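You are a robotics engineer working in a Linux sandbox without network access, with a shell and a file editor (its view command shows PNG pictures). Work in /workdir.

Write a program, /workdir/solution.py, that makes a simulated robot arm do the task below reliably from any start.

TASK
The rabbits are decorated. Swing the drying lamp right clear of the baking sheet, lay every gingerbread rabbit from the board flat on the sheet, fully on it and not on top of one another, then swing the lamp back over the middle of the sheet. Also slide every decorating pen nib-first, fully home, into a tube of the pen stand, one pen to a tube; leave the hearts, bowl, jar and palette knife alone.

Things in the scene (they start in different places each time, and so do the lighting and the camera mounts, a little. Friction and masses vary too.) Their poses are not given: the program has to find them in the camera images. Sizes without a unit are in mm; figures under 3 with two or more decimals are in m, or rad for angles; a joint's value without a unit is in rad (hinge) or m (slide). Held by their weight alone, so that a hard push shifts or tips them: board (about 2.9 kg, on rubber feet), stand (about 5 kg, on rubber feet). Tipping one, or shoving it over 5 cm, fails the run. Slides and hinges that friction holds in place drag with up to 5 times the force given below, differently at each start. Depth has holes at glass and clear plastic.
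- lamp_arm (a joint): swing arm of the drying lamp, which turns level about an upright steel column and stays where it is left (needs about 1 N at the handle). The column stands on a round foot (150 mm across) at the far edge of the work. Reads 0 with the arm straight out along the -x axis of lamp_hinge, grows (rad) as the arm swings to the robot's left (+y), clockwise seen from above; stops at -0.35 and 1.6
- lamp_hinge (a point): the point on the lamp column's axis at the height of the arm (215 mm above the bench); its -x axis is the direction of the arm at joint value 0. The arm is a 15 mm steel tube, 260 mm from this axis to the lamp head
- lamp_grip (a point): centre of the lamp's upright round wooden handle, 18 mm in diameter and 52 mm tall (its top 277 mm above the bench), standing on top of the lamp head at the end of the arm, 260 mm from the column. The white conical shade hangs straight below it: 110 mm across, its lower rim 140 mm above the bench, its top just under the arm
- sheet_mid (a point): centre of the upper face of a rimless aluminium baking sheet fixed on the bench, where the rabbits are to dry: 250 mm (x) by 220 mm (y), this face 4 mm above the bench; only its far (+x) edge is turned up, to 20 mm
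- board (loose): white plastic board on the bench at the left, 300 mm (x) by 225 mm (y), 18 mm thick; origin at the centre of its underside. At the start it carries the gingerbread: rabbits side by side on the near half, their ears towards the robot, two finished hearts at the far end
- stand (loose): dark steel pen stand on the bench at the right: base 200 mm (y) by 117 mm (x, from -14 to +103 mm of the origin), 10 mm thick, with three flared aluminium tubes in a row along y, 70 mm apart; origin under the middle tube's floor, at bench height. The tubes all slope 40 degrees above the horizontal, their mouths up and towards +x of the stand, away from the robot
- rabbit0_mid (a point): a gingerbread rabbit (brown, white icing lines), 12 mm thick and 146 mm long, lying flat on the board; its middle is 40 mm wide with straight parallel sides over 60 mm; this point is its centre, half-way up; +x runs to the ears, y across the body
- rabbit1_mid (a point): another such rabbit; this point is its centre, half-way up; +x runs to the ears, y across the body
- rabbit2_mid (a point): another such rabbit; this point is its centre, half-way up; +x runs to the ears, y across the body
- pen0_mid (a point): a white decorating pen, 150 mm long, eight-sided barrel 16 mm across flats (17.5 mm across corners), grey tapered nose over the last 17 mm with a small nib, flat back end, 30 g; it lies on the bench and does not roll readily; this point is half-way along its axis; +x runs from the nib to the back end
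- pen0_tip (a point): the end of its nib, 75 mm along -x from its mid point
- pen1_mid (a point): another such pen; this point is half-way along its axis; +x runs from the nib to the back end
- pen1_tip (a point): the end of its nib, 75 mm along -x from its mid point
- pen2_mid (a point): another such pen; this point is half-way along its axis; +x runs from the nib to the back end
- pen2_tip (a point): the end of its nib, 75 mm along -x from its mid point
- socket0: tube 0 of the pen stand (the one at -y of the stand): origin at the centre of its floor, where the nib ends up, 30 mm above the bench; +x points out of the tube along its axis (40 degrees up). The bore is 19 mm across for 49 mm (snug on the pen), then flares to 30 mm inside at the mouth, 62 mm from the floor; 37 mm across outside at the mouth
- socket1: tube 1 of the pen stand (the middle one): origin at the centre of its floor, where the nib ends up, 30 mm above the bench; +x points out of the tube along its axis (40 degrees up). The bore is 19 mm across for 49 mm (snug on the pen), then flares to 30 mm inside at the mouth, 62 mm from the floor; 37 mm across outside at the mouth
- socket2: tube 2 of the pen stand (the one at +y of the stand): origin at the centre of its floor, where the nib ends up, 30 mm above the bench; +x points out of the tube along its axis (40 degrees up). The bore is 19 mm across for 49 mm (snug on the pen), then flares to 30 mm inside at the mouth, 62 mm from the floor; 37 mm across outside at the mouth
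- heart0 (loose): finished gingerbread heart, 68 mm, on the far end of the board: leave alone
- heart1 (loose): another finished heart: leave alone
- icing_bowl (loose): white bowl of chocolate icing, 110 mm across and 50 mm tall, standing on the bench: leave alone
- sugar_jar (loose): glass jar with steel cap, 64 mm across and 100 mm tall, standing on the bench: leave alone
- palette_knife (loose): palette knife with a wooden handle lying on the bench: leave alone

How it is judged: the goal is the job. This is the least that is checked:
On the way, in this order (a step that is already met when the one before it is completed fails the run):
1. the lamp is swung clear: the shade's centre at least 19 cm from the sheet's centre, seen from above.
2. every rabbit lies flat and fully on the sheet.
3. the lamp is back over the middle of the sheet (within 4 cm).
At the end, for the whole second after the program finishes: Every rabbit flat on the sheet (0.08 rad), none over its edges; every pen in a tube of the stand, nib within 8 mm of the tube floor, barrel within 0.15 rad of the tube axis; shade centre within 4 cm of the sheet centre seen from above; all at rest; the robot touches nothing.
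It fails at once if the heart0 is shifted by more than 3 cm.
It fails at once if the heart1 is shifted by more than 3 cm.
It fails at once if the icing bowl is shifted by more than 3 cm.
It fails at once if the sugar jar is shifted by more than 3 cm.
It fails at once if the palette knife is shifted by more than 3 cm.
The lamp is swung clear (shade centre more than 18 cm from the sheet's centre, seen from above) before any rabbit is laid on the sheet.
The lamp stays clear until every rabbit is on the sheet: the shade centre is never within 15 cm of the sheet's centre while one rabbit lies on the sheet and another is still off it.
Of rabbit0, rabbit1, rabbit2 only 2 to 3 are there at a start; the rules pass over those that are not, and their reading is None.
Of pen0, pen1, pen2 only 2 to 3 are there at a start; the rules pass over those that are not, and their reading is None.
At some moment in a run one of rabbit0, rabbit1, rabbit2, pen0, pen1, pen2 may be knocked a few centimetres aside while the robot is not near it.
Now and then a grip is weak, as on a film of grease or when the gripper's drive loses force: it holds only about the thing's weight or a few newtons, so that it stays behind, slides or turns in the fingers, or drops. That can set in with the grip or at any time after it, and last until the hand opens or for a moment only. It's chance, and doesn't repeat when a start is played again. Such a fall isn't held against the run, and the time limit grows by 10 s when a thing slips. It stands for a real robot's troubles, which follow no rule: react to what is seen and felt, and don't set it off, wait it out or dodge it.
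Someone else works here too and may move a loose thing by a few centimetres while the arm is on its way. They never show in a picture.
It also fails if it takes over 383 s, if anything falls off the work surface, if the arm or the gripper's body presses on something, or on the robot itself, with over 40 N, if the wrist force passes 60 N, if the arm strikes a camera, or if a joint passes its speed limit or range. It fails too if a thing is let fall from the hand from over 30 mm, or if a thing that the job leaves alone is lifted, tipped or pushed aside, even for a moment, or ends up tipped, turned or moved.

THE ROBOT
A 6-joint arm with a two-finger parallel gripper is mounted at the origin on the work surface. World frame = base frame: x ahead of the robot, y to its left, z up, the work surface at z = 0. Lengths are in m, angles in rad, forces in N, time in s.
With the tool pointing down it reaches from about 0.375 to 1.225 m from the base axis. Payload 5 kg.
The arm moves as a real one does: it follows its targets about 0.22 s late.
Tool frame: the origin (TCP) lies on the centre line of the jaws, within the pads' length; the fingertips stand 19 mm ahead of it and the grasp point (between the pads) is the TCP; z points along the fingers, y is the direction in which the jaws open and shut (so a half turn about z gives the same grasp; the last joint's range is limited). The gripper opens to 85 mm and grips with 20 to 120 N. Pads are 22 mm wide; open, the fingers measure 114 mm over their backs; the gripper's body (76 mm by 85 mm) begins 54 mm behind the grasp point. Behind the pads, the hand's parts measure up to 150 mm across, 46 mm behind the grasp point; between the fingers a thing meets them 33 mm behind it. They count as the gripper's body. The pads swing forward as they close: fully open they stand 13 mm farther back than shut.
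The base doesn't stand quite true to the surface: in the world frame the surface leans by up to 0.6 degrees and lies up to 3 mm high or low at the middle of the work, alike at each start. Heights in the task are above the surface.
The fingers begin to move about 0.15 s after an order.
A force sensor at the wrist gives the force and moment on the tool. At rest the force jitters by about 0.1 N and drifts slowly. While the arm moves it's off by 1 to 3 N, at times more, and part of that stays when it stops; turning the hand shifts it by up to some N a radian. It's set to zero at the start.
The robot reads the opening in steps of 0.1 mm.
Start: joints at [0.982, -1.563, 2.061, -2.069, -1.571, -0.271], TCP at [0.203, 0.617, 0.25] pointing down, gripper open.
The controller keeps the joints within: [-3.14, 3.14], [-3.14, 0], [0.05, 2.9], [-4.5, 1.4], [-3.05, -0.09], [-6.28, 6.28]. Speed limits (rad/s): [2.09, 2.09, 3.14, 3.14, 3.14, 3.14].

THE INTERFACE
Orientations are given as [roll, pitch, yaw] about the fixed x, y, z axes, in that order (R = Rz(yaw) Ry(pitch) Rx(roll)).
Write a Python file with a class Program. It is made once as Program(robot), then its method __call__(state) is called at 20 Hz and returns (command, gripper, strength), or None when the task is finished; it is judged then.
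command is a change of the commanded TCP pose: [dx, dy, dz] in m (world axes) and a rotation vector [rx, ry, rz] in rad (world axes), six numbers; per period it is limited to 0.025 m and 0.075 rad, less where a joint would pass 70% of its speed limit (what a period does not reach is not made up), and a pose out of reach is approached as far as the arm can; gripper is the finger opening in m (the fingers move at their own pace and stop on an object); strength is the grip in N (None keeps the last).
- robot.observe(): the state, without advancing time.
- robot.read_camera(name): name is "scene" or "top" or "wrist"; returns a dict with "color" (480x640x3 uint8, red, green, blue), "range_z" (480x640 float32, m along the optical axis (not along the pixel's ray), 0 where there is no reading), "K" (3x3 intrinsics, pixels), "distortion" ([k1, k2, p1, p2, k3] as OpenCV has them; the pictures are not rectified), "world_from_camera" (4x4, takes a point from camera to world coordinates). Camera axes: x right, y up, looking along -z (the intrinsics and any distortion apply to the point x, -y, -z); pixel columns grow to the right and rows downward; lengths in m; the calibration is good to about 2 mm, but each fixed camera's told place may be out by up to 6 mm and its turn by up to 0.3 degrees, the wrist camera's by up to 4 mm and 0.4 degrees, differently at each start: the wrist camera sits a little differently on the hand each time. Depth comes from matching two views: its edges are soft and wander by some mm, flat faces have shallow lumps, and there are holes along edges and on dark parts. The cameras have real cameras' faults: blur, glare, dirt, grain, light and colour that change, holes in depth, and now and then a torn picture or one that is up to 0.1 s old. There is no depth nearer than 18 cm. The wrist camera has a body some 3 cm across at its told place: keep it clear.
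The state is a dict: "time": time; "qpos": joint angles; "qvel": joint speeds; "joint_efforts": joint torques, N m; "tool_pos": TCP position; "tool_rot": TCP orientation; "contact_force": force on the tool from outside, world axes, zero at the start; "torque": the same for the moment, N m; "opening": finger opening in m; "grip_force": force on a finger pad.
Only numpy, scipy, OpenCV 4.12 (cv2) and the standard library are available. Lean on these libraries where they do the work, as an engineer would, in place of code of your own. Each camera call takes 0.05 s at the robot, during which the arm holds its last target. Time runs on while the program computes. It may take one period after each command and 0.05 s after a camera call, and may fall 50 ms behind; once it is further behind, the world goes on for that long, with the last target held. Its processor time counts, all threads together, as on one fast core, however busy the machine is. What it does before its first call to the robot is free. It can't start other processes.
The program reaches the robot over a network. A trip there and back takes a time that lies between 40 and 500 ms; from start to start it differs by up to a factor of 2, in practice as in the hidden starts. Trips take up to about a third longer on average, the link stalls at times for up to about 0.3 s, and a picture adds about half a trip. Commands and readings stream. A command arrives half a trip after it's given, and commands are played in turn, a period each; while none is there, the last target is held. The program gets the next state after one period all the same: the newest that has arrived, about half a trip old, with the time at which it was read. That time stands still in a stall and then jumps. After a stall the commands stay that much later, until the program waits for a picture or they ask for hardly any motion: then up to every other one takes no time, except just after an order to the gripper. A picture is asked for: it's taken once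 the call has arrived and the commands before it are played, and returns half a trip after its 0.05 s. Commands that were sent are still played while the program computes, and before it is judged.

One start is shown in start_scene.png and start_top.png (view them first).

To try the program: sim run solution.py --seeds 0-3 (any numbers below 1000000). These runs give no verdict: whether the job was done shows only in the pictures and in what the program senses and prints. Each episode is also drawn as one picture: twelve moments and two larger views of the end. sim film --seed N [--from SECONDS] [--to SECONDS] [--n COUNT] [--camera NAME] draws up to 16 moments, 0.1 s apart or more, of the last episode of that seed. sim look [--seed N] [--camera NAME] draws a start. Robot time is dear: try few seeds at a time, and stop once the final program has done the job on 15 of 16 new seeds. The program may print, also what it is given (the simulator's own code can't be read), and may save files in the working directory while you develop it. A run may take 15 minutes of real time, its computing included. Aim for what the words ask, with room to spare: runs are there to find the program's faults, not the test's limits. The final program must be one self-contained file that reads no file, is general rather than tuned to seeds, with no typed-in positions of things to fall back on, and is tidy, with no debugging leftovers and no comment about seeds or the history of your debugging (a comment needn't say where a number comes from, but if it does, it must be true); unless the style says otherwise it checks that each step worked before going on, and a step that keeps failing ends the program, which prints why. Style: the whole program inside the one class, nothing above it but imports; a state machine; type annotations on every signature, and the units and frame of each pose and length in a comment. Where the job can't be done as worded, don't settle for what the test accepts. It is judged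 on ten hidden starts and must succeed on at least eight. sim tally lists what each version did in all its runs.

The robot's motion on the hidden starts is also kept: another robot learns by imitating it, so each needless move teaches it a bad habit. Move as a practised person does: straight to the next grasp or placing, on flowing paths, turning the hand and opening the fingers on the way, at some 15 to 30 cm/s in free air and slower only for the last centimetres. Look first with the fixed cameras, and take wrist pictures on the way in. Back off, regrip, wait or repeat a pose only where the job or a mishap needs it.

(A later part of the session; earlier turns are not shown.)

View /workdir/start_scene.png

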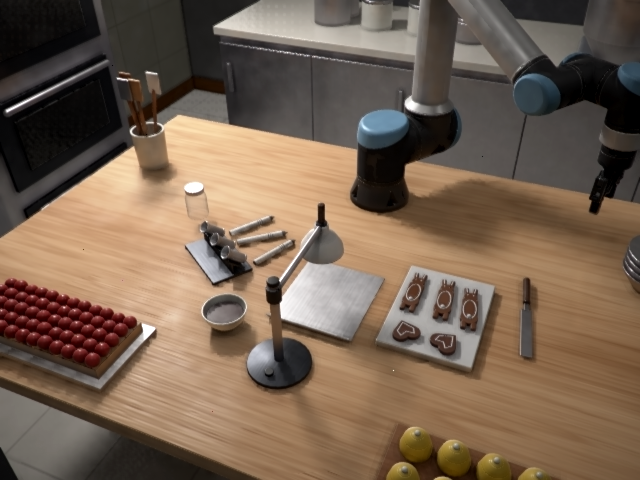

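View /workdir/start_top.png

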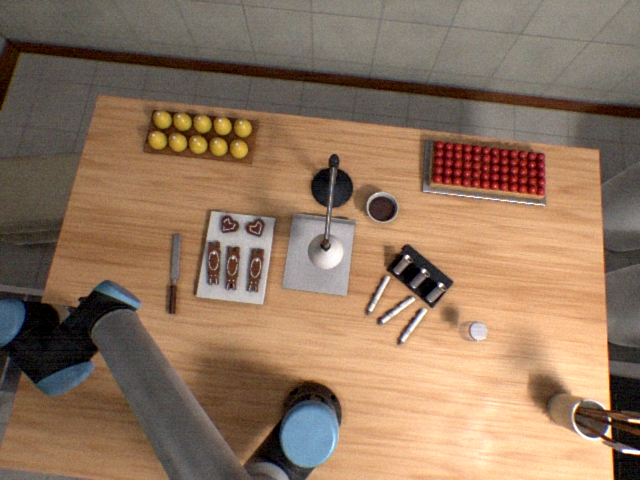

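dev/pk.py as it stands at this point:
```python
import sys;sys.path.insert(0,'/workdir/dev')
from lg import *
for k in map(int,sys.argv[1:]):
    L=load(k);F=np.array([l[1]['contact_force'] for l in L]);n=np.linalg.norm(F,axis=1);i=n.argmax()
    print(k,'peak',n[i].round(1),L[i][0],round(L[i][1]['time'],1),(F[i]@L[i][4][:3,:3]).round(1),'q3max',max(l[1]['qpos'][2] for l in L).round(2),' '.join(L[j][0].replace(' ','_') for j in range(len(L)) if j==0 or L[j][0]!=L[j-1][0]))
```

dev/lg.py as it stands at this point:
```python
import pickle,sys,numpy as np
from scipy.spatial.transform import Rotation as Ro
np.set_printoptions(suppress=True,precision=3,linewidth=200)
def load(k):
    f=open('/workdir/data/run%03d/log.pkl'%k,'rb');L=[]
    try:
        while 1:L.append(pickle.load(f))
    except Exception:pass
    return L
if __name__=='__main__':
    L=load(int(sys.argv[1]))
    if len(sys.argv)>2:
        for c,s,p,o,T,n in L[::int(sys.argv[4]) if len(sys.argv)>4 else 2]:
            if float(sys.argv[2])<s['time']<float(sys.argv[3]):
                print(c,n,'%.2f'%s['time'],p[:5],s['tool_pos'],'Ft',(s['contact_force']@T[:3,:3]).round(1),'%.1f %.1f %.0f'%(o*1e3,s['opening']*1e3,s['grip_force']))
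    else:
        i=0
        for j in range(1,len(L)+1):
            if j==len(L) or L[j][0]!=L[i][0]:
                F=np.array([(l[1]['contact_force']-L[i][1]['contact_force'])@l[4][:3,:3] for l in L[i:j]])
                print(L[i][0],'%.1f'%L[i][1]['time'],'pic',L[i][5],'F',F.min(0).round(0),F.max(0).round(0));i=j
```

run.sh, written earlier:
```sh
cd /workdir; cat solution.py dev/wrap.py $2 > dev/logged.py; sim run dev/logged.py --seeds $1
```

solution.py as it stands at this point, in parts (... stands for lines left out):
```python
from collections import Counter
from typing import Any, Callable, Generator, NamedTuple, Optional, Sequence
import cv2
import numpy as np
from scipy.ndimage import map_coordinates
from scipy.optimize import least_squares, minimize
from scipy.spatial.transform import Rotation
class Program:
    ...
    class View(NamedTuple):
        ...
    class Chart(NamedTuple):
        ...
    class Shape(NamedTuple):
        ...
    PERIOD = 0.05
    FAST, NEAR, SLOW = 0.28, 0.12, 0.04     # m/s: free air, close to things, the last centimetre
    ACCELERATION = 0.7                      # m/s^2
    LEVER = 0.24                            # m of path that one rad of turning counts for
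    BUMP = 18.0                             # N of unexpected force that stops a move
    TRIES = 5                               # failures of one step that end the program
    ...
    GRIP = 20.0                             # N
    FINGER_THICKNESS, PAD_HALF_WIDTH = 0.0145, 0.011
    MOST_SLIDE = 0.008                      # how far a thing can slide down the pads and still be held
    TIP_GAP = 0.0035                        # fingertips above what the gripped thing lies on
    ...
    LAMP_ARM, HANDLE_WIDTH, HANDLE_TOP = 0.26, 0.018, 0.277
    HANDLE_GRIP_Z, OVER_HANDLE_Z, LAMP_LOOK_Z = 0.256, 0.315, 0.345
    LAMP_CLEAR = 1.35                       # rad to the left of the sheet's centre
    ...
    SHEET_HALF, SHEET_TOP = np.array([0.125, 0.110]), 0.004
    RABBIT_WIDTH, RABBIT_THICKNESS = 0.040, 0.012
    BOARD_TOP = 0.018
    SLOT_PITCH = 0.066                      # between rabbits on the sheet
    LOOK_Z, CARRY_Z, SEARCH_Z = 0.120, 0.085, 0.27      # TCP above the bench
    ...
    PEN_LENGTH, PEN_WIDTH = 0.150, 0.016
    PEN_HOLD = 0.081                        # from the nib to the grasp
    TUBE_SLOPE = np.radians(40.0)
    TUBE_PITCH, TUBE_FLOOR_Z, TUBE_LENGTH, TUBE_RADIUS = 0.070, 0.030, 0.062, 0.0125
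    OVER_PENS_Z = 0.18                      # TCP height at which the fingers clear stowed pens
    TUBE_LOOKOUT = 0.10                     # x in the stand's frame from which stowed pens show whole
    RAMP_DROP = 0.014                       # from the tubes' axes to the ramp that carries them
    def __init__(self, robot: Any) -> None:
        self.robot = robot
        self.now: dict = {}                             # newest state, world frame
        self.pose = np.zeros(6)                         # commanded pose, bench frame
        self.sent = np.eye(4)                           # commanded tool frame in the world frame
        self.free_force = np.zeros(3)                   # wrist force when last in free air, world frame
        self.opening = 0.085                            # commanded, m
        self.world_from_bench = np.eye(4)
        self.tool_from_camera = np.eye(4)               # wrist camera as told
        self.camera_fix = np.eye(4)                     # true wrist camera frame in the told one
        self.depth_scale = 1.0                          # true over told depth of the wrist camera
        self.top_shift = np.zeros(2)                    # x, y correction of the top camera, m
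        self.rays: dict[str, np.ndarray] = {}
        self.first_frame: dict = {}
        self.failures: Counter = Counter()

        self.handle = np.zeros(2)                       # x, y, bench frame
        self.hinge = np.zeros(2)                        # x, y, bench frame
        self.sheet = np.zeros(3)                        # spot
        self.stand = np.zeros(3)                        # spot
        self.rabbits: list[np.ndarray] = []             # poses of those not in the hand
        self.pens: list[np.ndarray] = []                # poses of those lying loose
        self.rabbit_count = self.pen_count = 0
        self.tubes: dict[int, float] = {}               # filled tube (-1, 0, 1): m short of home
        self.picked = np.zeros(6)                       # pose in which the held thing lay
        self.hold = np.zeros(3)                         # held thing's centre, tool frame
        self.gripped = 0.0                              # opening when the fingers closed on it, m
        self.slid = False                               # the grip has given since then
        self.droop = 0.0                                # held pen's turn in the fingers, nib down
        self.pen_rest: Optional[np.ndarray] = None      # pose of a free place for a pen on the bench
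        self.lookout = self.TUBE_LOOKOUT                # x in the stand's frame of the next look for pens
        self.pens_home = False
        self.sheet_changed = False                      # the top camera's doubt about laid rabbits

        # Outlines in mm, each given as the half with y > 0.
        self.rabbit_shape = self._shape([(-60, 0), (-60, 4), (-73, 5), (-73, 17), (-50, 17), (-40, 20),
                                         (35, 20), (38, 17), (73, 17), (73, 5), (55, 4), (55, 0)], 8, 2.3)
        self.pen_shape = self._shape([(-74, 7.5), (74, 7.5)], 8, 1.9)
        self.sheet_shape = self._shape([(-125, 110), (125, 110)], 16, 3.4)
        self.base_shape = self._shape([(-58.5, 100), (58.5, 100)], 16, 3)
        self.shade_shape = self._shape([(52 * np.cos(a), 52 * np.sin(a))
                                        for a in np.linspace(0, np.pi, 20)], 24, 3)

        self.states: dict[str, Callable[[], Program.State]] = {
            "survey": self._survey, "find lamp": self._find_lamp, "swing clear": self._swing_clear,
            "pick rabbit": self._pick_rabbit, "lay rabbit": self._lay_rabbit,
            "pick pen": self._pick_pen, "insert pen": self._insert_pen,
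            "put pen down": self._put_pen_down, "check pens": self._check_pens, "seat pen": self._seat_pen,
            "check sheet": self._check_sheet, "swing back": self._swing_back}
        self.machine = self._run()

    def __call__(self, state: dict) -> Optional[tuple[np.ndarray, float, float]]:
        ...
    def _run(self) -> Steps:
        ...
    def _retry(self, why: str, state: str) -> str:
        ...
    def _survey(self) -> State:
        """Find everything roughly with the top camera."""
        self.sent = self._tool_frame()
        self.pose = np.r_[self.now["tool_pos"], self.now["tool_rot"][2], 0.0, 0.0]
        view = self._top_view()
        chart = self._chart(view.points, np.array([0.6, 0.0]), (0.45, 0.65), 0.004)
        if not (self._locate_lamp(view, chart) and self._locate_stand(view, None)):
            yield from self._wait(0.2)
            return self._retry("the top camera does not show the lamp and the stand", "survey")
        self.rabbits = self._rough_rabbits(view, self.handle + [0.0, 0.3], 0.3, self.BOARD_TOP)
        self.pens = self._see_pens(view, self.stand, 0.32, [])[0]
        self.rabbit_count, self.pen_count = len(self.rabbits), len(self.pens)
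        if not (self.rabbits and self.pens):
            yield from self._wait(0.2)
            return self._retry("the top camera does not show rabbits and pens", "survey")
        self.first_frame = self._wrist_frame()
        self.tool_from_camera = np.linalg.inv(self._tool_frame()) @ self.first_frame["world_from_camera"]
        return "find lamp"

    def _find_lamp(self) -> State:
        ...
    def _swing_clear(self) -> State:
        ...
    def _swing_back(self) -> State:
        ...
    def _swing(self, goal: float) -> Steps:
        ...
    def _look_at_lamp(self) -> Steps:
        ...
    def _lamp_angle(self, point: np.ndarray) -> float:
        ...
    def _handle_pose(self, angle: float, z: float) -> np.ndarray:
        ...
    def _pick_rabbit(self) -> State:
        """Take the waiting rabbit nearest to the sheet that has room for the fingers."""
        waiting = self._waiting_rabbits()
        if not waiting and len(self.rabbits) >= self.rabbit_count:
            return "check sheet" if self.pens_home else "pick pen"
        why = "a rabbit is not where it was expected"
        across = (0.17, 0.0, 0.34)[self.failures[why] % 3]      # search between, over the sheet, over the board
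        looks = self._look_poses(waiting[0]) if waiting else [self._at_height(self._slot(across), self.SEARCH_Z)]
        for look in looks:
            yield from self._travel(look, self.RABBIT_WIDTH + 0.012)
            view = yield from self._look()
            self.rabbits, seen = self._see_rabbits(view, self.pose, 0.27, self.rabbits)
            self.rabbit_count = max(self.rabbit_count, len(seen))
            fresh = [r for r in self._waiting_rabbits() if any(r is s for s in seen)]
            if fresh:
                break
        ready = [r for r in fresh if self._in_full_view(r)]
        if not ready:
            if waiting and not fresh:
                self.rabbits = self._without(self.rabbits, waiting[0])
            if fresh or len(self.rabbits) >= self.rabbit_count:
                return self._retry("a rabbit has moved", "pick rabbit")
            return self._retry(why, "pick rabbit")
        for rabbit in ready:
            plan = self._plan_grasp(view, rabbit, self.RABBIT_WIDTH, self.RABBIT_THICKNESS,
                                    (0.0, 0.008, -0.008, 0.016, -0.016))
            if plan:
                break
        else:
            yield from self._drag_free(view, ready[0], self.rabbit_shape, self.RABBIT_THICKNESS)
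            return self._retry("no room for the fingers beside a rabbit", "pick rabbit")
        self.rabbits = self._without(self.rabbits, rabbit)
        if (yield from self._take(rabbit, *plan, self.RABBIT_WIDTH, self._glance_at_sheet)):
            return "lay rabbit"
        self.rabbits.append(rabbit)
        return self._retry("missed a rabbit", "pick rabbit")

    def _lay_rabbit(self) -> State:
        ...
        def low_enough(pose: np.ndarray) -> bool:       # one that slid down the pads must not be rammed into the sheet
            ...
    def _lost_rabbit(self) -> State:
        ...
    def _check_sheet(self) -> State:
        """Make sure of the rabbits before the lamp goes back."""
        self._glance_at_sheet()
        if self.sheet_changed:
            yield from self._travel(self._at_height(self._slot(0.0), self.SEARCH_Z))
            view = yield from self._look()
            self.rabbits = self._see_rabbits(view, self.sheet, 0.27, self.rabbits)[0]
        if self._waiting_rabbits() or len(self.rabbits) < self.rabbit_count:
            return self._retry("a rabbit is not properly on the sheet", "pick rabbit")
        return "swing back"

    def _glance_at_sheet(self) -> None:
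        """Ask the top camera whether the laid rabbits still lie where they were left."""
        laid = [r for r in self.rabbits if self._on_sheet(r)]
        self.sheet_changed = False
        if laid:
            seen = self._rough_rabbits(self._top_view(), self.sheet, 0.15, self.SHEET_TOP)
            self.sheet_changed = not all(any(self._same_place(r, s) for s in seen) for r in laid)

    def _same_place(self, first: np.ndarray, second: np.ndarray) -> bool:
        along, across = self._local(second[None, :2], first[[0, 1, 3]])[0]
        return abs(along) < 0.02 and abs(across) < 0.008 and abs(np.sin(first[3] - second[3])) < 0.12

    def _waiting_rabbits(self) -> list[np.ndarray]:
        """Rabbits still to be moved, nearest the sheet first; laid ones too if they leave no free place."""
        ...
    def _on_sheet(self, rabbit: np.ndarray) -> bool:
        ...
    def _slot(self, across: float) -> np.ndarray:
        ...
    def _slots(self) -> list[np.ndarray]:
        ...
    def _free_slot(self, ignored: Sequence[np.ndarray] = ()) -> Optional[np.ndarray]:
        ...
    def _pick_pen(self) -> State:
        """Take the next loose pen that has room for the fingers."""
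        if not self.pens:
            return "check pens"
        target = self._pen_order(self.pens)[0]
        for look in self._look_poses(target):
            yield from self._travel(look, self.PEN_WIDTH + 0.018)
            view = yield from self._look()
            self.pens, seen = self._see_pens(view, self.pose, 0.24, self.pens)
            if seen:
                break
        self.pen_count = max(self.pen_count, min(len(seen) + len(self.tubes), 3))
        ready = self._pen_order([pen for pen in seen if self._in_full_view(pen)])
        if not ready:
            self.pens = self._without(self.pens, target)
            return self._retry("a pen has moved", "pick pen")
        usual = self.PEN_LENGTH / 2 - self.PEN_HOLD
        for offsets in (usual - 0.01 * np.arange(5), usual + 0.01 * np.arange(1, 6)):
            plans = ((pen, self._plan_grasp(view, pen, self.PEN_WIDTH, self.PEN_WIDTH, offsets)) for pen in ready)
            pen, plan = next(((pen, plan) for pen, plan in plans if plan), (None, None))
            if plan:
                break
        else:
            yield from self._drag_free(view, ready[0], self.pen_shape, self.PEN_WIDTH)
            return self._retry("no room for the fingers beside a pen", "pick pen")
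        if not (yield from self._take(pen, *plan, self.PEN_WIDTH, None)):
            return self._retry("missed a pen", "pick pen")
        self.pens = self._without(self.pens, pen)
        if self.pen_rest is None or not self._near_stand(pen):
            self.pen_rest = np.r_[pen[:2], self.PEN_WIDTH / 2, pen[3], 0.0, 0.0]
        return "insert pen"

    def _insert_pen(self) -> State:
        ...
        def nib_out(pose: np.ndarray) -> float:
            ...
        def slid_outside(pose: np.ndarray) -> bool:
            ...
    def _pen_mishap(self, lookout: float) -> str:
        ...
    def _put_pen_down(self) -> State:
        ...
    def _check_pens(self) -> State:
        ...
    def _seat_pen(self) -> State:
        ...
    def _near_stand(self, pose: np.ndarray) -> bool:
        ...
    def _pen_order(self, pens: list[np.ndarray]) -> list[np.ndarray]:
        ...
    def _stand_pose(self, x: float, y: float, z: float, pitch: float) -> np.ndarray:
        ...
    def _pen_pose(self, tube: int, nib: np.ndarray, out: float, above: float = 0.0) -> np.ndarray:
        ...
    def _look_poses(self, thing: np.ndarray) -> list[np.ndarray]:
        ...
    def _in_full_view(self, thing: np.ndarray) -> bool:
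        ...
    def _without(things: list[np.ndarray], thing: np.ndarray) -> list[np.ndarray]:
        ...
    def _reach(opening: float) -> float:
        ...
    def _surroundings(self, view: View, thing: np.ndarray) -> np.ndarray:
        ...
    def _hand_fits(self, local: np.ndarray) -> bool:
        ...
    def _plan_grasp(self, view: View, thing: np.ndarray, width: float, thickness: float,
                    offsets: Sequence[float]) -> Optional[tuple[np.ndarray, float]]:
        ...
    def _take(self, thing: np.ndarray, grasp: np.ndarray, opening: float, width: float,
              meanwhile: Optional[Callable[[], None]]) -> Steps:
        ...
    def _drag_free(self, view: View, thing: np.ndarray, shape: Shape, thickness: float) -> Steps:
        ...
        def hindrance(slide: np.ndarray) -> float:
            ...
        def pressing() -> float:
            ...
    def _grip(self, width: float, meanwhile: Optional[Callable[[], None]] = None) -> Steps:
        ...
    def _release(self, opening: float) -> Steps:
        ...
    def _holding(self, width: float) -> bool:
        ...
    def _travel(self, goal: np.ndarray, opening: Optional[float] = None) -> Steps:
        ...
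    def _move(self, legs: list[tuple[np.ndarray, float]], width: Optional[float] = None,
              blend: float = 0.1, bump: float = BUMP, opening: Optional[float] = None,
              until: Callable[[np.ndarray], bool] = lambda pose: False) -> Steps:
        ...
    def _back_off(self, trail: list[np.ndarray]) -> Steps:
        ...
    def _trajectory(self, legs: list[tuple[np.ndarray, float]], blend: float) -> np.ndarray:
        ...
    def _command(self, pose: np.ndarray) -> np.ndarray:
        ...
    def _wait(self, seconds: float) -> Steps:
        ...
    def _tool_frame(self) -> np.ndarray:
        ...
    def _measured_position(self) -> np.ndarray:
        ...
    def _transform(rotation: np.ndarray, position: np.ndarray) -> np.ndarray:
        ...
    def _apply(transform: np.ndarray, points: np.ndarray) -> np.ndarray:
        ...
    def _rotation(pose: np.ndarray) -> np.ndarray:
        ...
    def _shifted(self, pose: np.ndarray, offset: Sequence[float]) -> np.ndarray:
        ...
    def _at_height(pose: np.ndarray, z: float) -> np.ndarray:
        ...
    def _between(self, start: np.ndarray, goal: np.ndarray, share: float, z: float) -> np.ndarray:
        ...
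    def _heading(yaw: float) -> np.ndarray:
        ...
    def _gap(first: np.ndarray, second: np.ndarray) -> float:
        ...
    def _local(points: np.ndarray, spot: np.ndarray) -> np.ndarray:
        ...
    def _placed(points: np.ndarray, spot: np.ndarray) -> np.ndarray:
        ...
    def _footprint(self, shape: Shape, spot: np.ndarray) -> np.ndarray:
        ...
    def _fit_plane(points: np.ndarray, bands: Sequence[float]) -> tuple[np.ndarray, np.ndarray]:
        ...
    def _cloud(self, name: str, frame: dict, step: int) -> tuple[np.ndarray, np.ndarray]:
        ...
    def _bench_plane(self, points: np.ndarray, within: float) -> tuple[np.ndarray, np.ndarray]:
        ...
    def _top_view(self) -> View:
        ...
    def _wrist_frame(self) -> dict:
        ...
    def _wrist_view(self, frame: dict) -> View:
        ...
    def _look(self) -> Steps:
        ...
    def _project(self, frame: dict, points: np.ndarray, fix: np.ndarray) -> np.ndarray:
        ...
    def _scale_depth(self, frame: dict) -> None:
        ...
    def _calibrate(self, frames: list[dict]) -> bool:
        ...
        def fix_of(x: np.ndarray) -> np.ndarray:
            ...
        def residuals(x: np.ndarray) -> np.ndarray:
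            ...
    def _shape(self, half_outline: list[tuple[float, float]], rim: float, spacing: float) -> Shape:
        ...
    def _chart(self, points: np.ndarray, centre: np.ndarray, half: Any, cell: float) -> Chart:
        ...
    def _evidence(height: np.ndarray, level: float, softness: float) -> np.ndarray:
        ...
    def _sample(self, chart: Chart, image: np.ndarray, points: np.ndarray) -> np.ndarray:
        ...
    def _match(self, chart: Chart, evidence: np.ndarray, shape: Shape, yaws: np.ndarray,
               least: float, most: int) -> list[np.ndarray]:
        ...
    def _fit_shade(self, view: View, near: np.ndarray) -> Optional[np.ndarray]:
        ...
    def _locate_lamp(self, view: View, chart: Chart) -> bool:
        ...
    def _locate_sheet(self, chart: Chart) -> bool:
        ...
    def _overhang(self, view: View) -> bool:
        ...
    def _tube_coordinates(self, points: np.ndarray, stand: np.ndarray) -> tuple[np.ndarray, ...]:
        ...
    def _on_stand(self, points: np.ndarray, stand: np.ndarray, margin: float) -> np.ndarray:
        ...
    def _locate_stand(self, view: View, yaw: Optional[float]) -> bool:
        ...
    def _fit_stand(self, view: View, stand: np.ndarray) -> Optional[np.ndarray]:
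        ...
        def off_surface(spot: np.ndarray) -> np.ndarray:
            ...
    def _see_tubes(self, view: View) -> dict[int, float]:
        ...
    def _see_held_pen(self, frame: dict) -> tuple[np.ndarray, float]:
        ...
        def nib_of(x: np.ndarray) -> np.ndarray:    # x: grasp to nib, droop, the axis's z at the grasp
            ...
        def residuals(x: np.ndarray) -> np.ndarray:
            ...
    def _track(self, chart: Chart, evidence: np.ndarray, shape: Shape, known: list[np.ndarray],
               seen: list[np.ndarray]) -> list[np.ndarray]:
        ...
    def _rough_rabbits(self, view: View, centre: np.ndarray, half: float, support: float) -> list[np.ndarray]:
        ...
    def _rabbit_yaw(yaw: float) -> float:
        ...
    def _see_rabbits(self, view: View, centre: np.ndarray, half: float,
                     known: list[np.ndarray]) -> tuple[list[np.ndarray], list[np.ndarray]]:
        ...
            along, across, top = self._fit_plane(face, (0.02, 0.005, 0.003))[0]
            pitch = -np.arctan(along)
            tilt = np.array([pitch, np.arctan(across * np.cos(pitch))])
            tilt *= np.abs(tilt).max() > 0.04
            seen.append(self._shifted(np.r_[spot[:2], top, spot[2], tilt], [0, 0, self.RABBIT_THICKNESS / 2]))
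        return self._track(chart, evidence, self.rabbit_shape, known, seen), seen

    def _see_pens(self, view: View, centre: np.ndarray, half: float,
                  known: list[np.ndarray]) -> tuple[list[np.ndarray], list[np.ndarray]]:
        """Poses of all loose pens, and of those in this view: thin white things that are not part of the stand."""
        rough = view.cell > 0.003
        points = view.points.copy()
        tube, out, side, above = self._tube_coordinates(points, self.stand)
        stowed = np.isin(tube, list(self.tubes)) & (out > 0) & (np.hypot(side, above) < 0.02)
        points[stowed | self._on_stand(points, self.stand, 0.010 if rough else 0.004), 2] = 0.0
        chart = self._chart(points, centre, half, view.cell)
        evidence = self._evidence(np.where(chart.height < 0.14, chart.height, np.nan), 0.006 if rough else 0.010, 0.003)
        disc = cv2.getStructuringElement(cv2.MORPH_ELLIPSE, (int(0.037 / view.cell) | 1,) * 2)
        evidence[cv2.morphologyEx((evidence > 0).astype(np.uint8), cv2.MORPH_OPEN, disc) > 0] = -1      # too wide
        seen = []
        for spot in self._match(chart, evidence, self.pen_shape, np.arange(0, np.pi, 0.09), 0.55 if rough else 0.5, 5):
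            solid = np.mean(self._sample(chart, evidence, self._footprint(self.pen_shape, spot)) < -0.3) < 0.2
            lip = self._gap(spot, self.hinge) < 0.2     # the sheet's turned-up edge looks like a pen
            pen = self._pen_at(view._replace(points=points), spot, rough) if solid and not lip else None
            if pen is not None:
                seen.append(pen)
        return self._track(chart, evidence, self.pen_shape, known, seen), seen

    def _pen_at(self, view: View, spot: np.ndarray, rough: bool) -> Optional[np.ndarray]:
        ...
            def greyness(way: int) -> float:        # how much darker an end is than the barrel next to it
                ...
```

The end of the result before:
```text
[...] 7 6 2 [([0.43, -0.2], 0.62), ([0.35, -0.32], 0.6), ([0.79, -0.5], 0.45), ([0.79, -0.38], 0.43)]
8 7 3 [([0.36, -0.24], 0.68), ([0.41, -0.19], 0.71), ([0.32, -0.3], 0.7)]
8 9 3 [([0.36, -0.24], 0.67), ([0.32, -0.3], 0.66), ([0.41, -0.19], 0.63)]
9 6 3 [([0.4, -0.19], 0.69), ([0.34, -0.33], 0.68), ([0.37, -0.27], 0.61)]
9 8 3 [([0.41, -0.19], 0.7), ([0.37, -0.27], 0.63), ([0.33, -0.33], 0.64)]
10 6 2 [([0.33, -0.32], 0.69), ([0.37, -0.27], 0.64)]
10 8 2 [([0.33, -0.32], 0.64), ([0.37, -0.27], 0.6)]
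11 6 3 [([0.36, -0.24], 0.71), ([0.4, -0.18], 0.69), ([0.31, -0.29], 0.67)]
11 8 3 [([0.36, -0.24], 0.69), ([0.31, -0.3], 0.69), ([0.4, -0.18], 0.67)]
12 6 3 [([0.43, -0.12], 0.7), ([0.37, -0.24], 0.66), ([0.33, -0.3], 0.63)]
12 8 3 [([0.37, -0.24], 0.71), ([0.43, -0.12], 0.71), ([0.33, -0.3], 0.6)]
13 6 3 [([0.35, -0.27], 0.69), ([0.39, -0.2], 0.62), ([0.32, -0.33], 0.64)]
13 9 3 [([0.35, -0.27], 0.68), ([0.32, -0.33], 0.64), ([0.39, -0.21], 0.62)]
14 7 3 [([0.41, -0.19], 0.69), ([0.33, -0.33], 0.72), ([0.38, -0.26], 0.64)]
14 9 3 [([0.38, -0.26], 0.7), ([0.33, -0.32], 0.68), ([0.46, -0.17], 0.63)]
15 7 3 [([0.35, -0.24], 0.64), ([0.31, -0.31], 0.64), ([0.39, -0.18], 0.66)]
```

```bash
cd /workdir; python3 - <<'E'
s=open('solution.py').read()
def rep(a,b,n=1):
    global s
    assert s.count(a)>=1,a
    s=s.replace(a,b)
def cut(a,b,new):
    global s
    i=s.index(a);j=s.index(b,i);s=s[:i]+new+s[j:]
rep("0.55 if rough else 0.5","0.5")
rep("TRIES = 5 ","TRIES = 6 ")
rep('''        self.pens = self._see_pens(view, self.stand, 0.32, [])[0]
        self.rabbit_count, self.pen_count = len(self.rabbits), len(self.pens)
        if not (self.rabbits and self.pens):''','''        self.rabbit_count = len(self.rabbits)
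        self._rough_pens(view)
        if min(self.rabbit_count, self.pen_count) < 2:''')
rep("does not show rabbits and pens","does not show two rabbits and two pens")
cut("    def _glance_at_sheet(","    def _same_place(",'''    def _glance(self) -> None:
        """Ask the top camera whether the laid rabbits still lie where they were left, and where the pens are."""
        laid = [r for r in self.rabbits if self._on_sheet(r)]
        self.sheet_changed = False
        if laid:
            view = self._top_view()
            seen = self._rough_rabbits(view, self.sheet, 0.15, self.SHEET_TOP)
            self.sheet_changed = not all(any(self._same_place(r, s) for s in seen) for r in laid)
            if not self.tubes:
                self._rough_pens(view)

''')
rep("_glance_at_sheet","_glance")
rep('''    def _see_pens(''','''    def _rough_pens(self, view: View) -> None:
        """Bring the loose pens up to date from a top view of the bench behind the stand."""
        self.pens, seen = self._see_pens(view, self._placed(np.array([-0.1, 0.0]), self.stand), 0.23, self.pens)
        self.pen_count = max(self.pen_count, min(len(seen), 3))

    def _see_pens(''')
open('solution.py','w').write(s)
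E
cat > dev/inj.py <<'E'

_Logged = Program
class Program(_Logged):
    plan=[('lay rabbit','sh[1]<.15'),('insert pen','p[2]>.11'),('insert pen','p[4]>.4')]
    hold_open=0; fake=1
    def __call__(s, st):
        o=_Logged.__call__(s,st)
        if o is None: return o
        if s.plan and s.cur==s.plan[0][0] and not s.hold_open and s.opening==0 and st['grip_force']>10 and not s.slid:
            p=s.pose; sh=s._local(p[None,:2],s.sheet)[0]
            if eval(s.plan[0][1]):
                print('INJECT',s.plan.pop(0),round(st['time'],1)); s.hold_open=30; s.w=st['opening']
        if s.hold_open:
            s.hold_open-=1
            if s.hold_open>27: return o[0],s.w+.00055,o[2]
        return o
    def _see_tubes(s,v):
        r=_Base._see_tubes(s,v);print(r)
        if s.fake and 0 in r: s.fake=0; r[0]=.0042
        return r
    def _pen_pose(s,tube,nib,out,above=0.):
        if s.cur=='seat pen': out=max(out,.0035)
        return _Base._pen_pose(s,tube,nib,out,above)
E
bash dev/run.sh 13 dev/inj.py; python3 dev/pk.py 16; python3 dev/lg.py 16
```

```text
seed 13: ran (90.68 s, 0.78 s of it while the program computed)
  peaks (forces smoothed over 0.04 s; joint_speed as a share of its limit): {'wrist_N': 21.34, 'joint_speed': 0.5}; upsets: ['rabbit0 knocked at 49.9 s']
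  printed:
    /workdir/data/run016
    INJECT ('lay rabbit', 'sh[1]<.15') 14.3
    INJECT ('insert pen', 'p[2]>.11') 34.3
    held [ 0.0806 -0.0097  0.0153] [ 0.081  -0.      0.0151]
    35.6 s: a pen is held badly
    held [0.0809 0.0009 0.0154] [ 0.081  -0.      0.0151]
    INJECT ('insert pen', 'p[4]>.4') 43.1
    43.5 s: a pen did not go in
    held [0.0811 0.004  0.0154] [0.0809 0.     0.0151]
    45.4 s: a pen is held badly
    held [0.0806 0.0134 0.0152] [0.081  0.     0.0151]
    held [ 0.0809 -0.0008  0.0154] [ 0.081  -0.      0.0151]
    held [ 0.0809 -0.0038  0.0153] [0.081  0.     0.0151]
    {-1: 0.001004490109844297, 0: 0.000930186013688411, 1: 0.0013544343598955177}
    74.5 s: a pen is not fully home
    {-1: 0.0008833831989157881, 0: 0.0008202003535174585, 1: 0.0013041949016976973}
    done at 89.2 s
seed 13 drawn, picture: /workdir/pics/film_30_13.png
1 run
16 peak 20.6 insert pen 34.0 [  3.2   0.1 -20.4] q3max 2.67 find_lamp swing_clear pick_rabbit lay_rabbit pick_rabbit lay_rabbit pick_rabbit lay_rabbit pick_pen insert_pen put_pen_down pick_pen insert_pen put_pen_down pick_pen insert_pen pick_pen insert_pen pick_pen insert_pen check_pens seat_pen check_pens check_sheet swing_back
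find lamp 0.0 pic 2 F [-4. -6. -3.] [2. 1. 2.]
swing clear 4.7 pic 3 F [-3. -7. -3.] [4. 1. 4.]
pick rabbit 8.9 pic 4 F [ -6.   0. -17.] [4. 6. 1.]
lay rabbit 13.7 pic 5 F [-6. -2. -2.] [ 1.  3. 20.]
pick rabbit 16.2 pic 5 F [ -2.  -2. -16.] [5. 2. 3.]
lay rabbit 20.1 pic 7 F [-7. -1. -2.] [ 1.  4. 19.]
pick rabbit 22.9 pic 7 F [ -3.  -3. -13.] [3. 2. 2.]
lay rabbit 27.0 pic 9 F [-5. -0. -2.] [ 0.  4. 18.]
pick pen 29.7 pic 9 F [ -2.  -2. -15.] [5. 2. 2.]
insert pen 33.8 pic 10 F [-5. -2. -4.] [ 2.  1. 19.]
put pen down 35.2 pic 11 F [-2. -1. -1.] [1. 2. 2.]
pick pen 38.1 pic 11 F [ -2.  -1. -15.] [4. 1. 1.]
insert pen 41.0 pic 12 F [-4. -2. -4.] [10.  2. 20.]
put pen down 44.6 pic 15 F [-3. -0. -3.] [1. 4. 1.]
pick pen 47.9 pic 15 F [ -3.  -1. -16.] [5. 2. 2.]
insert pen 50.8 pic 16 F [-5. -2. -3.] [11.  1. 19.]
pick pen 55.6 pic 17 F [ -4.  -2. -16.] [2. 2. 2.]
insert pen 59.2 pic 18 F [-5. -3. -3.] [11.  1. 20.]
pick pen 64.0 pic 19 F [ -5.  -2. -16.] [0. 2. 0.]
insert pen 67.7 pic 20 F [-4. -3. -3.] [10.  1. 18.]
check pens 72.5 pic 21 F [-4. -2. -2.] [2. 1. 2.]
seat pen 74.1 pic 22 F [-1. -2. -3.] [5. 0. 1.]
check pens 77.6 pic 22 F [-4. -2. -3.] [2. 1. 2.]
check sheet 79.1 pic 24 F [-3. -3. -1.] [1. 2. 4.]
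swing back 81.8 pic 25 F [-3. -4. -5.] [5. 6. 1.]
```

```bash
cd /workdir && cp solution.py dev/solution_pre_tidy.py && wc -l solution.py && sed -n 1,420p solution.py
```

```bash
cd /workdir && sed -n 420,840p solution.py
```

```bash
cd /workdir && sed -n 840,1300p solution.py
```

```text
1330 solution.py
from collections import Counter
from typing import Any, Callable, Generator, NamedTuple, Optional, Sequence

import cv2
import numpy as np
from scipy.ndimage import map_coordinates
from scipy.optimize import least_squares, minimize
from scipy.spatial.transform import Rotation


class Program:
    """Swing the lamp clear, lay the rabbits on the sheet, stow the pens, swing the lamp back.

    A state machine: a state is a generator that yields one command a period and returns the next state.

    Units are m, rad, N and s unless a comment says otherwise. Frames:
      world  the robot's base frame, in which commands are sent and the state is read.
      bench  the world frame tipped and raised so that z = 0 is the measured work surface.
      tool   origin at the TCP, z along the fingers, y across the jaws, x towards the wrist camera.
    A pose is [x, y, z, yaw, pitch, roll] in the bench frame, R = Rz(yaw) Ry(pitch) Rx(pi + roll):
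    the hand points straight down when pitch and roll are 0. The pose of a rabbit or a pen is that of
    a hand squarely above it, placed at its centre (a pen's x then runs to its nib).
    A spot is [x, y, yaw] on the bench, in the bench frame.
    """

    Steps = Generator[np.ndarray, None, Any]
    State = Generator[np.ndarray, None, str]

    class View(NamedTuple):
        points: np.ndarray      # N x 3, m, bench frame
        grey: np.ndarray        # N, brightness of each point
        cell: float             # m, the chart cell that suits the camera's distance
        frame: dict             # the picture as read

    class Chart(NamedTuple):
        origin: np.ndarray      # x, y of cell [0, 0], m, bench frame
        cell: float             # m
        height: np.ndarray      # m above the bench, NaN where unseen

    class Shape(NamedTuple):
        points: np.ndarray      # N x 2, m, in the thing's own frame
        weights: np.ndarray     # sum to 0.5 within the outline and to -0.5 just outside it

    # Motion.
    PERIOD = 0.05
    FAST, NEAR, SLOW = 0.28, 0.12, 0.04     # m/s: free air, close to things, the last centimetre
    ACCELERATION = 0.7                      # m/s^2
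    LEVER = 0.24                            # m of path that one rad of turning counts for
    BUMP = 18.0                             # N of unexpected force that stops a move
    TRIES = 6                               # failures of one step that end the program

    # Gripper, tool frame.
    GRIP = 20.0                             # N
    FINGER_THICKNESS, PAD_HALF_WIDTH = 0.0145, 0.011
    MOST_SLIDE = 0.008                      # how far a thing can slide down the pads and still be held
    TIP_GAP = 0.0035                        # fingertips above what the gripped thing lies on

    # Lamp; heights above the bench.
    LAMP_ARM, HANDLE_WIDTH, HANDLE_TOP = 0.26, 0.018, 0.277
    HANDLE_GRIP_Z, OVER_HANDLE_Z, LAMP_LOOK_Z = 0.256, 0.315, 0.345
    LAMP_CLEAR = 1.35                       # rad to the left of the sheet's centre

    # Sheet and rabbits.
    SHEET_HALF, SHEET_TOP = np.array([0.125, 0.110]), 0.004
    RABBIT_WIDTH, RABBIT_THICKNESS = 0.040, 0.012
    BOARD_TOP = 0.018
    SLOT_PITCH = 0.066                      # between rabbits on the sheet
    LOOK_Z, CARRY_Z, SEARCH_Z = 0.120, 0.085, 0.27      # TCP above the bench

    # Pens and stand.
    PEN_LENGTH, PEN_WIDTH = 0.150, 0.016
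    PEN_HOLD = 0.081                        # from the nib to the grasp
    TUBE_SLOPE = np.radians(40.0)
    TUBE_PITCH, TUBE_FLOOR_Z, TUBE_LENGTH, TUBE_RADIUS = 0.070, 0.030, 0.062, 0.0125
    OVER_PENS_Z = 0.18                      # TCP height at which the fingers clear stowed pens
    TUBE_LOOKOUT = 0.10                     # x in the stand's frame from which stowed pens show whole
    RAMP_DROP = 0.014                       # from the tubes' axes to the ramp that carries them

    def __init__(self, robot: Any) -> None:
        self.robot = robot
        self.now: dict = {}                             # newest state, world frame
        self.pose = np.zeros(6)                         # commanded pose, bench frame
        self.sent = np.eye(4)                           # commanded tool frame in the world frame
        self.free_force = np.zeros(3)                   # wrist force when last in free air, world frame
        self.opening = 0.085                            # commanded, m
        self.world_from_bench = np.eye(4)
        self.tool_from_camera = np.eye(4)               # wrist camera as told
        self.camera_fix = np.eye(4)                     # true wrist camera frame in the told one
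        self.depth_scale = 1.0                          # true over told depth of the wrist camera
        self.top_shift = np.zeros(2)                    # x, y correction of the top camera, m
        self.rays: dict[str, np.ndarray] = {}
        self.first_frame: dict = {}
        self.failures: Counter = Counter()

        self.handle = np.zeros(2)                       # x, y, bench frame
        self.hinge = np.zeros(2)                        # x, y, bench frame
        self.sheet = np.zeros(3)                        # spot
        self.stand = np.zeros(3)                        # spot
        self.rabbits: list[np.ndarray] = []             # poses of those not in the hand
        self.pens: list[np.ndarray] = []                # poses of those lying loose
        self.rabbit_count = self.pen_count = 0
        self.tubes: dict[int, float] = {}               # filled tube (-1, 0, 1): m short of home
        self.picked = np.zeros(6)                       # pose in which the held thing lay
        self.hold = np.zeros(3)                         # held thing's centre, tool frame
        self.gripped = 0.0                              # opening when the fingers closed on it, m
        self.slid = False                               # the grip has given since then
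        self.droop = 0.0                                # held pen's turn in the fingers, nib down
        self.pen_rest: Optional[np.ndarray] = None      # pose of a free place for a pen on the bench
        self.lookout = self.TUBE_LOOKOUT                # x in the stand's frame of the next look for pens
        self.pens_home = False
        self.sheet_changed = False                      # the top camera's doubt about laid rabbits

        # Outlines in mm, each given as the half with y > 0.
        self.rabbit_shape = self._shape([(-60, 0), (-60, 4), (-73, 5), (-73, 17), (-50, 17), (-40, 20),
                                         (35, 20), (38, 17), (73, 17), (73, 5), (55, 4), (55, 0)], 8, 2.3)
        self.pen_shape = self._shape([(-74, 7.5), (74, 7.5)], 8, 1.9)
        self.sheet_shape = self._shape([(-125, 110), (125, 110)], 16, 3.4)
        self.base_shape = self._shape([(-58.5, 100), (58.5, 100)], 16, 3)
        self.shade_shape = self._shape([(52 * np.cos(a), 52 * np.sin(a))
                                        for a in np.linspace(0, np.pi, 20)], 24, 3)

        self.states: dict[str, Callable[[], Program.State]] = {
            "survey": self._survey, "find lamp": self._find_lamp, "swing clear": self._swing_clear,
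            "pick rabbit": self._pick_rabbit, "lay rabbit": self._lay_rabbit,
            "pick pen": self._pick_pen, "insert pen": self._insert_pen,
            "put pen down": self._put_pen_down, "check pens": self._check_pens, "seat pen": self._seat_pen,
            "check sheet": self._check_sheet, "swing back": self._swing_back}
        self.machine = self._run()

    def __call__(self, state: dict) -> Optional[tuple[np.ndarray, float, float]]:
        self.now = state
        command = next(self.machine, None)
        return None if command is None else (command, self.opening, self.GRIP)

    def _run(self) -> Steps:
        state = "survey"
        while state in self.states:
            state = yield from self.states[state]()
        yield from self._wait(0.3)
        print(f"{state} at {self.now['time']:.1f} s")

    def _retry(self, why: str, state: str) -> str:
        """Count a failure and name the state that deals with it, or give up."""
        self.failures[why] += 1
        if self.failures[why] >= self.TRIES:
            return f"gave up ({why}, {self.TRIES} times)"
        print(f"{self.now['time']:.1f} s: {why}")
        return state

    # ------------------------------------------------------------------ states: the lamp

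    def _survey(self) -> State:
        """Find everything roughly with the top camera."""
        self.sent = self._tool_frame()
        self.pose = np.r_[self.now["tool_pos"], self.now["tool_rot"][2], 0.0, 0.0]
        view = self._top_view()
        chart = self._chart(view.points, np.array([0.6, 0.0]), (0.45, 0.65), 0.004)
        if not (self._locate_lamp(view, chart) and self._locate_stand(view, None)):
            yield from self._wait(0.2)
            return self._retry("the top camera does not show the lamp and the stand", "survey")
        self.rabbits = self._rough_rabbits(view, self.handle + [0.0, 0.3], 0.3, self.BOARD_TOP)
        self.rabbit_count = len(self.rabbits)
        self._rough_pens(view)
        if min(self.rabbit_count, self.pen_count) < 2:
            yield from self._wait(0.2)
            return self._retry("the top camera does not show two rabbits and two pens", "survey")
        self.first_frame = self._wrist_frame()
        self.tool_from_camera = np.linalg.inv(self._tool_frame()) @ self.first_frame["world_from_camera"]
        return "find lamp"

    def _find_lamp(self) -> State:
        """From above the handle, calibrate the wrist camera and measure the lamp and the sheet."""
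        look = self._shifted(self._handle_pose(self._lamp_angle(self.handle), self.LAMP_LOOK_Z), [0.01, 0, 0])
        yield from self._move([(self._between(self.pose, look, 0.6, look[2]), self.FAST), (look, self.FAST)])
        yield from self._wait(0.25)
        frame = self._wrist_frame()
        self._scale_depth(frame)
        if not (self._calibrate([self.first_frame, frame]) or self._calibrate([frame, self.first_frame])):
            return self._retry("the wrist camera cannot be calibrated", "find lamp")
        view = self._wrist_view(frame)
        chart = self._chart(view.points, self.handle, 0.3, 0.003)
        rough = self.handle
        if not (self._locate_lamp(view, chart) and self._locate_sheet(chart)):
            return self._retry("the wrist camera does not show the lamp and the sheet", "find lamp")
        self.top_shift += self.handle - rough
        for thing in [self.stand, *self.rabbits, *self.pens]:
            thing[:2] += self.top_shift
        return "swing clear"

    def _swing_clear(self) -> State:
        yield from self._swing(self._lamp_angle(self.sheet) - self.LAMP_CLEAR)
        shade = self._fit_shade((yield from self._look()), self.pose[:2])
        if shade is None:
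            yield from self._look_at_lamp()
        else:
            self.handle = shade
        if self._gap(self.handle, self.sheet) < 0.25:
            return self._retry("the lamp did not swing clear", "swing clear")
        return "check sheet" if self.pens_home else "pick rabbit"

    def _swing_back(self) -> State:
        yield from self._swing(self._lamp_angle(self.sheet))
        yield from self._release(self.opening)
        view = yield from self._look_at_lamp()
        if view is None or self._gap(self.handle, self.sheet) > 0.03:
            return self._retry("the lamp is not over the middle of the sheet", "swing back")
        if self._overhang(view):
            return self._retry("a rabbit lies over the sheet's edge", "swing clear")
        return "done"

    def _swing(self, goal: float) -> Steps:
        """Lead the lamp by its handle to a bench angle and order the fingers open.

        The jaws close round the handle with a little play: clamped, the stiff arm would fight the hinge.
        """
        start = self._lamp_angle(self.handle)
        grip = self._handle_pose(start, self.HANDLE_GRIP_Z)
        above = self._at_height(grip, self.OVER_HANDLE_Z)
        legs = [(self._at_height(grip, self.HANDLE_GRIP_Z + 0.012), self.NEAR), (grip, 0.06)]
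        if self._gap(self.pose, grip) > 0.04:
            above[2] += 0.02
            legs = [(self._between(self.pose, above, 0.5, above[2]), self.FAST), (above, self.FAST)] + legs
        elif self.pose[2] > above[2]:
            legs = [(above, self.FAST)] + legs
        if (yield from self._move(legs, blend=0.035, opening=0.040)):
            self.opening = self.HANDLE_WIDTH + 0.002
            yield from self._wait(0.2)
            yield from self._move([(self._handle_pose(a, self.HANDLE_GRIP_Z), self.FAST)
                                   for a in np.linspace(start, goal, 30)[1:]], bump=30.0)
            yield from self._wait(0.1)
        self.opening = 0.045

    def _look_at_lamp(self) -> Steps:
        """Rise off the handle and measure the lamp; the view, or None if the lamp is not in it."""
        yield from self._move([(self._at_height(self.pose, self.LAMP_LOOK_Z), self.FAST)])
        view = yield from self._look()
        return view if self._locate_lamp(view, self._chart(view.points, self.pose, 0.35, 0.003)) else None

    def _lamp_angle(self, point: np.ndarray) -> float:
        """Direction from the hinge to a point, 0 to 2 pi in the bench frame."""
        return float(np.arctan2(point[1] - self.hinge[1], point[0] - self.hinge[0]) % (2 * np.pi))

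    def _handle_pose(self, angle: float, z: float) -> np.ndarray:
        """The hand over the handle, its jaws across the lamp's arm so that they push it round."""
        return np.r_[self.hinge + self.LAMP_ARM * self._heading(angle), z, angle, 0.0, 0.0]

    # ------------------------------------------------------------------ states: the rabbits

    def _pick_rabbit(self) -> State:
        """Take the waiting rabbit nearest to the sheet that has room for the fingers."""
        waiting = self._waiting_rabbits()
        if not waiting and len(self.rabbits) >= self.rabbit_count:
            return "check sheet" if self.pens_home else "pick pen"
        why = "a rabbit is not where it was expected"
        across = (0.17, 0.0, 0.34)[self.failures[why] % 3]      # search between, over the sheet, over the board
        looks = self._look_poses(waiting[0]) if waiting else [self._at_height(self._slot(across), self.SEARCH_Z)]
        for look in looks:
            yield from self._travel(look, self.RABBIT_WIDTH + 0.012)
            view = yield from self._look()
            self.rabbits, seen = self._see_rabbits(view, self.pose, 0.27, self.rabbits)
            self.rabbit_count = max(self.rabbit_count, len(seen))
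            fresh = [r for r in self._waiting_rabbits() if any(r is s for s in seen)]
            if fresh:
                break
        ready = [r for r in fresh if self._in_full_view(r)]
        if not ready:
            if waiting and not fresh:
                self.rabbits = self._without(self.rabbits, waiting[0])
            if fresh or len(self.rabbits) >= self.rabbit_count:
                return self._retry("a rabbit has moved", "pick rabbit")
            return self._retry(why, "pick rabbit")
        for rabbit in ready:
            plan = self._plan_grasp(view, rabbit, self.RABBIT_WIDTH, self.RABBIT_THICKNESS,
                                    (0.0, 0.008, -0.008, 0.016, -0.016))
            if plan:
                break
        else:
            yield from self._drag_free(view, ready[0], self.rabbit_shape, self.RABBIT_THICKNESS)
            return self._retry("no room for the fingers beside a rabbit", "pick rabbit")
        self.rabbits = self._without(self.rabbits, rabbit)
        if (yield from self._take(rabbit, *plan, self.RABBIT_WIDTH, self._glance)):
            return "lay rabbit"
        self.rabbits.append(rabbit)
        return self._retry("missed a rabbit", "pick rabbit")

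    def _lay_rabbit(self) -> State:
        """Carry the rabbit to a free place on the sheet; without one, put it back."""
        width = self.RABBIT_WIDTH
        lift = self._shifted(self.pose, [0, 0, -max(self.CARRY_Z - self.pose[2], 0.04)])
        legs = [(lift, self.FAST)]
        if self.sheet_changed:
            look = self._shifted(self._look_poses(self._slot(0.0))[0], [0, 0.05, -0.02])
            if not (yield from self._move(legs + [(look, self.FAST)], width=width)):
                return (yield from self._lost_rabbit())
            view = yield from self._look()
            self.rabbits = self._see_rabbits(view, self.sheet, 0.2, self.rabbits)[0]
            legs = []
        slot = self._free_slot()
        goal = self.picked if slot is None else slot
        place = self._shifted(goal, -self.hold - [0, 0, 0.0008])
        legs += [(self._at_height(place, self.CARRY_Z), self.FAST),
                 (self._shifted(place, [0, 0, -0.010]), self.NEAR), (place, 0.03)]

        def low_enough(pose: np.ndarray) -> bool:       # one that slid down the pads must not be rammed into the sheet
            return self.slid and self._gap(pose, place) < 0.01 and pose[2] < place[2] + self.MOST_SLIDE - 0.002
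        if not (yield from self._move(legs, width=width, blend=0.035, until=low_enough)):
            return (yield from self._lost_rabbit())
        yield from self._wait(0.25 if self.slid else 0.1)
        yield from self._release(width + 0.009)
        self.rabbits.append(goal)
        return "pick rabbit" if slot is not None else self._retry("no free place on the sheet", "pick rabbit")

    def _lost_rabbit(self) -> State:
        """After a carry was cut short: note where to look for the rabbit."""
        why = "a rabbit slipped from the fingers"
        if self._holding(self.RABBIT_WIDTH):
            why = "a rabbit touched down early"
            if self.pose[2] > self.CARRY_Z - 0.02:
                self.sheet_changed = True
                return self._retry(why, "lay rabbit")
            yield from self._release(self.RABBIT_WIDTH + 0.009)
        self.opening = self.RABBIT_WIDTH + 0.012
        self.rabbits.append(np.r_[self._measured_position()[:2], 0.04, self.pose[3], 0.0, 0.0])
        return self._retry(why, "pick rabbit")

    def _check_sheet(self) -> State:
        """Make sure of the rabbits before the lamp goes back."""
        self._glance()
        if self.sheet_changed:
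            yield from self._travel(self._at_height(self._slot(0.0), self.SEARCH_Z))
            view = yield from self._look()
            self.rabbits = self._see_rabbits(view, self.sheet, 0.27, self.rabbits)[0]
        if self._waiting_rabbits() or len(self.rabbits) < self.rabbit_count:
            return self._retry("a rabbit is not properly on the sheet", "pick rabbit")
        return "swing back"

    def _glance(self) -> None:
        """Ask the top camera whether the laid rabbits still lie where they were left, and where the pens are."""
        laid = [r for r in self.rabbits if self._on_sheet(r)]
        self.sheet_changed = False
        if laid:
            view = self._top_view()
            seen = self._rough_rabbits(view, self.sheet, 0.15, self.SHEET_TOP)
            self.sheet_changed = not all(any(self._same_place(r, s) for s in seen) for r in laid)
            if not self.tubes:
                self._rough_pens(view)

    def _same_place(self, first: np.ndarray, second: np.ndarray) -> bool:
        along, across = self._local(second[None, :2], first[[0, 1, 3]])[0]
        return abs(along) < 0.02 and abs(across) < 0.008 and abs(np.sin(first[3] - second[3])) < 0.12

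    def _waiting_rabbits(self) -> list[np.ndarray]:
        """Rabbits still to be moved, nearest the sheet first; laid ones too if they leave no free place."""
        waiting = [r for r in self.rabbits if not self._on_sheet(r)]
        if waiting and self._free_slot(waiting) is None:
            slots = self._slots()
            return [max((r for r in self.rabbits if self._on_sheet(r)),
                        key=lambda r: min(self._gap(r, s) for s in slots) + abs(np.sin(r[3] - self.sheet[2])) / 15)]
        return sorted(waiting, key=lambda r: self._gap(r, self.sheet))

    def _on_sheet(self, rabbit: np.ndarray) -> bool:
        """Flat on the sheet itself, with a margin to its edges."""
        outline = self._local(self._footprint(self.rabbit_shape, rabbit[[0, 1, 3]]), self.sheet)
        return bool(np.all(np.abs(outline) < self.SHEET_HALF - 0.005) and np.all(np.abs(rabbit[4:]) < 0.06)
                    and rabbit[2] < self.SHEET_TOP + self.RABBIT_THICKNESS / 2 + 0.004)

    def _slot(self, across: float) -> np.ndarray:
        """Pose of a rabbit laid lengthwise on the sheet, across m to the left of its centre."""
        centre = self.sheet[:2] + across * self._heading(self.sheet[2] + np.pi / 2)
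        return np.r_[centre, self.SHEET_TOP + self.RABBIT_THICKNESS / 2, self.sheet[2] + np.pi, 0.0, 0.0]

    def _slots(self) -> list[np.ndarray]:
        """Places on the sheet, farthest from the board first so that no rabbit is carried over another."""
        rows = (-1.0, 0.0, 1.0) if self.rabbit_count > 2 else (-0.65, 0.65)
        return [self._slot(row * self.SLOT_PITCH) for row in rows]

    def _free_slot(self, ignored: Sequence[np.ndarray] = ()) -> Optional[np.ndarray]:
        """The first place with room for a rabbit and for the fingers that lay it."""
        taken = [self._footprint(self.rabbit_shape, r[[0, 1, 3]]) for r in self.rabbits
                 if not any(r is other for other in ignored)]
        for slot in self._slots():
            along, across = np.abs(self._local(np.vstack(taken + [np.zeros((0, 2))]), slot[[0, 1, 3]])).T
            if not np.any((along < 0.078) & (across < 0.025) | (along < 0.03) & (across < 0.040)):
                return slot
        return None

    # ------------------------------------------------------------------ states: the pens

    def _pick_pen(self) -> State:
        """Take the next loose pen that has room for the fingers."""
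        if not self.pens:
            return "check pens"
        target = self._pen_order(self.pens)[0]
        for look in self._look_poses(target):
            yield from self._travel(look, self.PEN_WIDTH + 0.018)
            view = yield from self._look()
            self.pens, seen = self._see_pens(view, self.pose, 0.24, self.pens)
            if seen:
                break
        self.pen_count = max(self.pen_count, min(len(seen) + len(self.tubes), 3))
        ready = self._pen_order([pen for pen in seen if self._in_full_view(pen)])
        if not ready:
            self.pens = self._without(self.pens, target)
            return self._retry("a pen has moved", "pick pen")
        usual = self.PEN_LENGTH / 2 - self.PEN_HOLD
        for offsets in (usual - 0.01 * np.arange(5), usual + 0.01 * np.arange(1, 6)):
            plans = ((pen, self._plan_grasp(view, pen, self.PEN_WIDTH, self.PEN_WIDTH, offsets)) for pen in ready)
            pen, plan = next(((pen, plan) for pen, plan in plans if plan), (None, None))
            if plan:
                break
        else:
            yield from self._drag_free(view, ready[0], self.pen_shape, self.PEN_WIDTH)
            return self._retry("no room for the fingers beside a pen", "pick pen")
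        if not (yield from self._take(pen, *plan, self.PEN_WIDTH, None)):
            return self._retry("missed a pen", "pick pen")
        self.pens = self._without(self.pens, pen)
        if self.pen_rest is None or not self._near_stand(pen):
            self.pen_rest = np.r_[pen[:2], self.PEN_WIDTH / 2, pen[3], 0.0, 0.0]
        return "insert pen"
```

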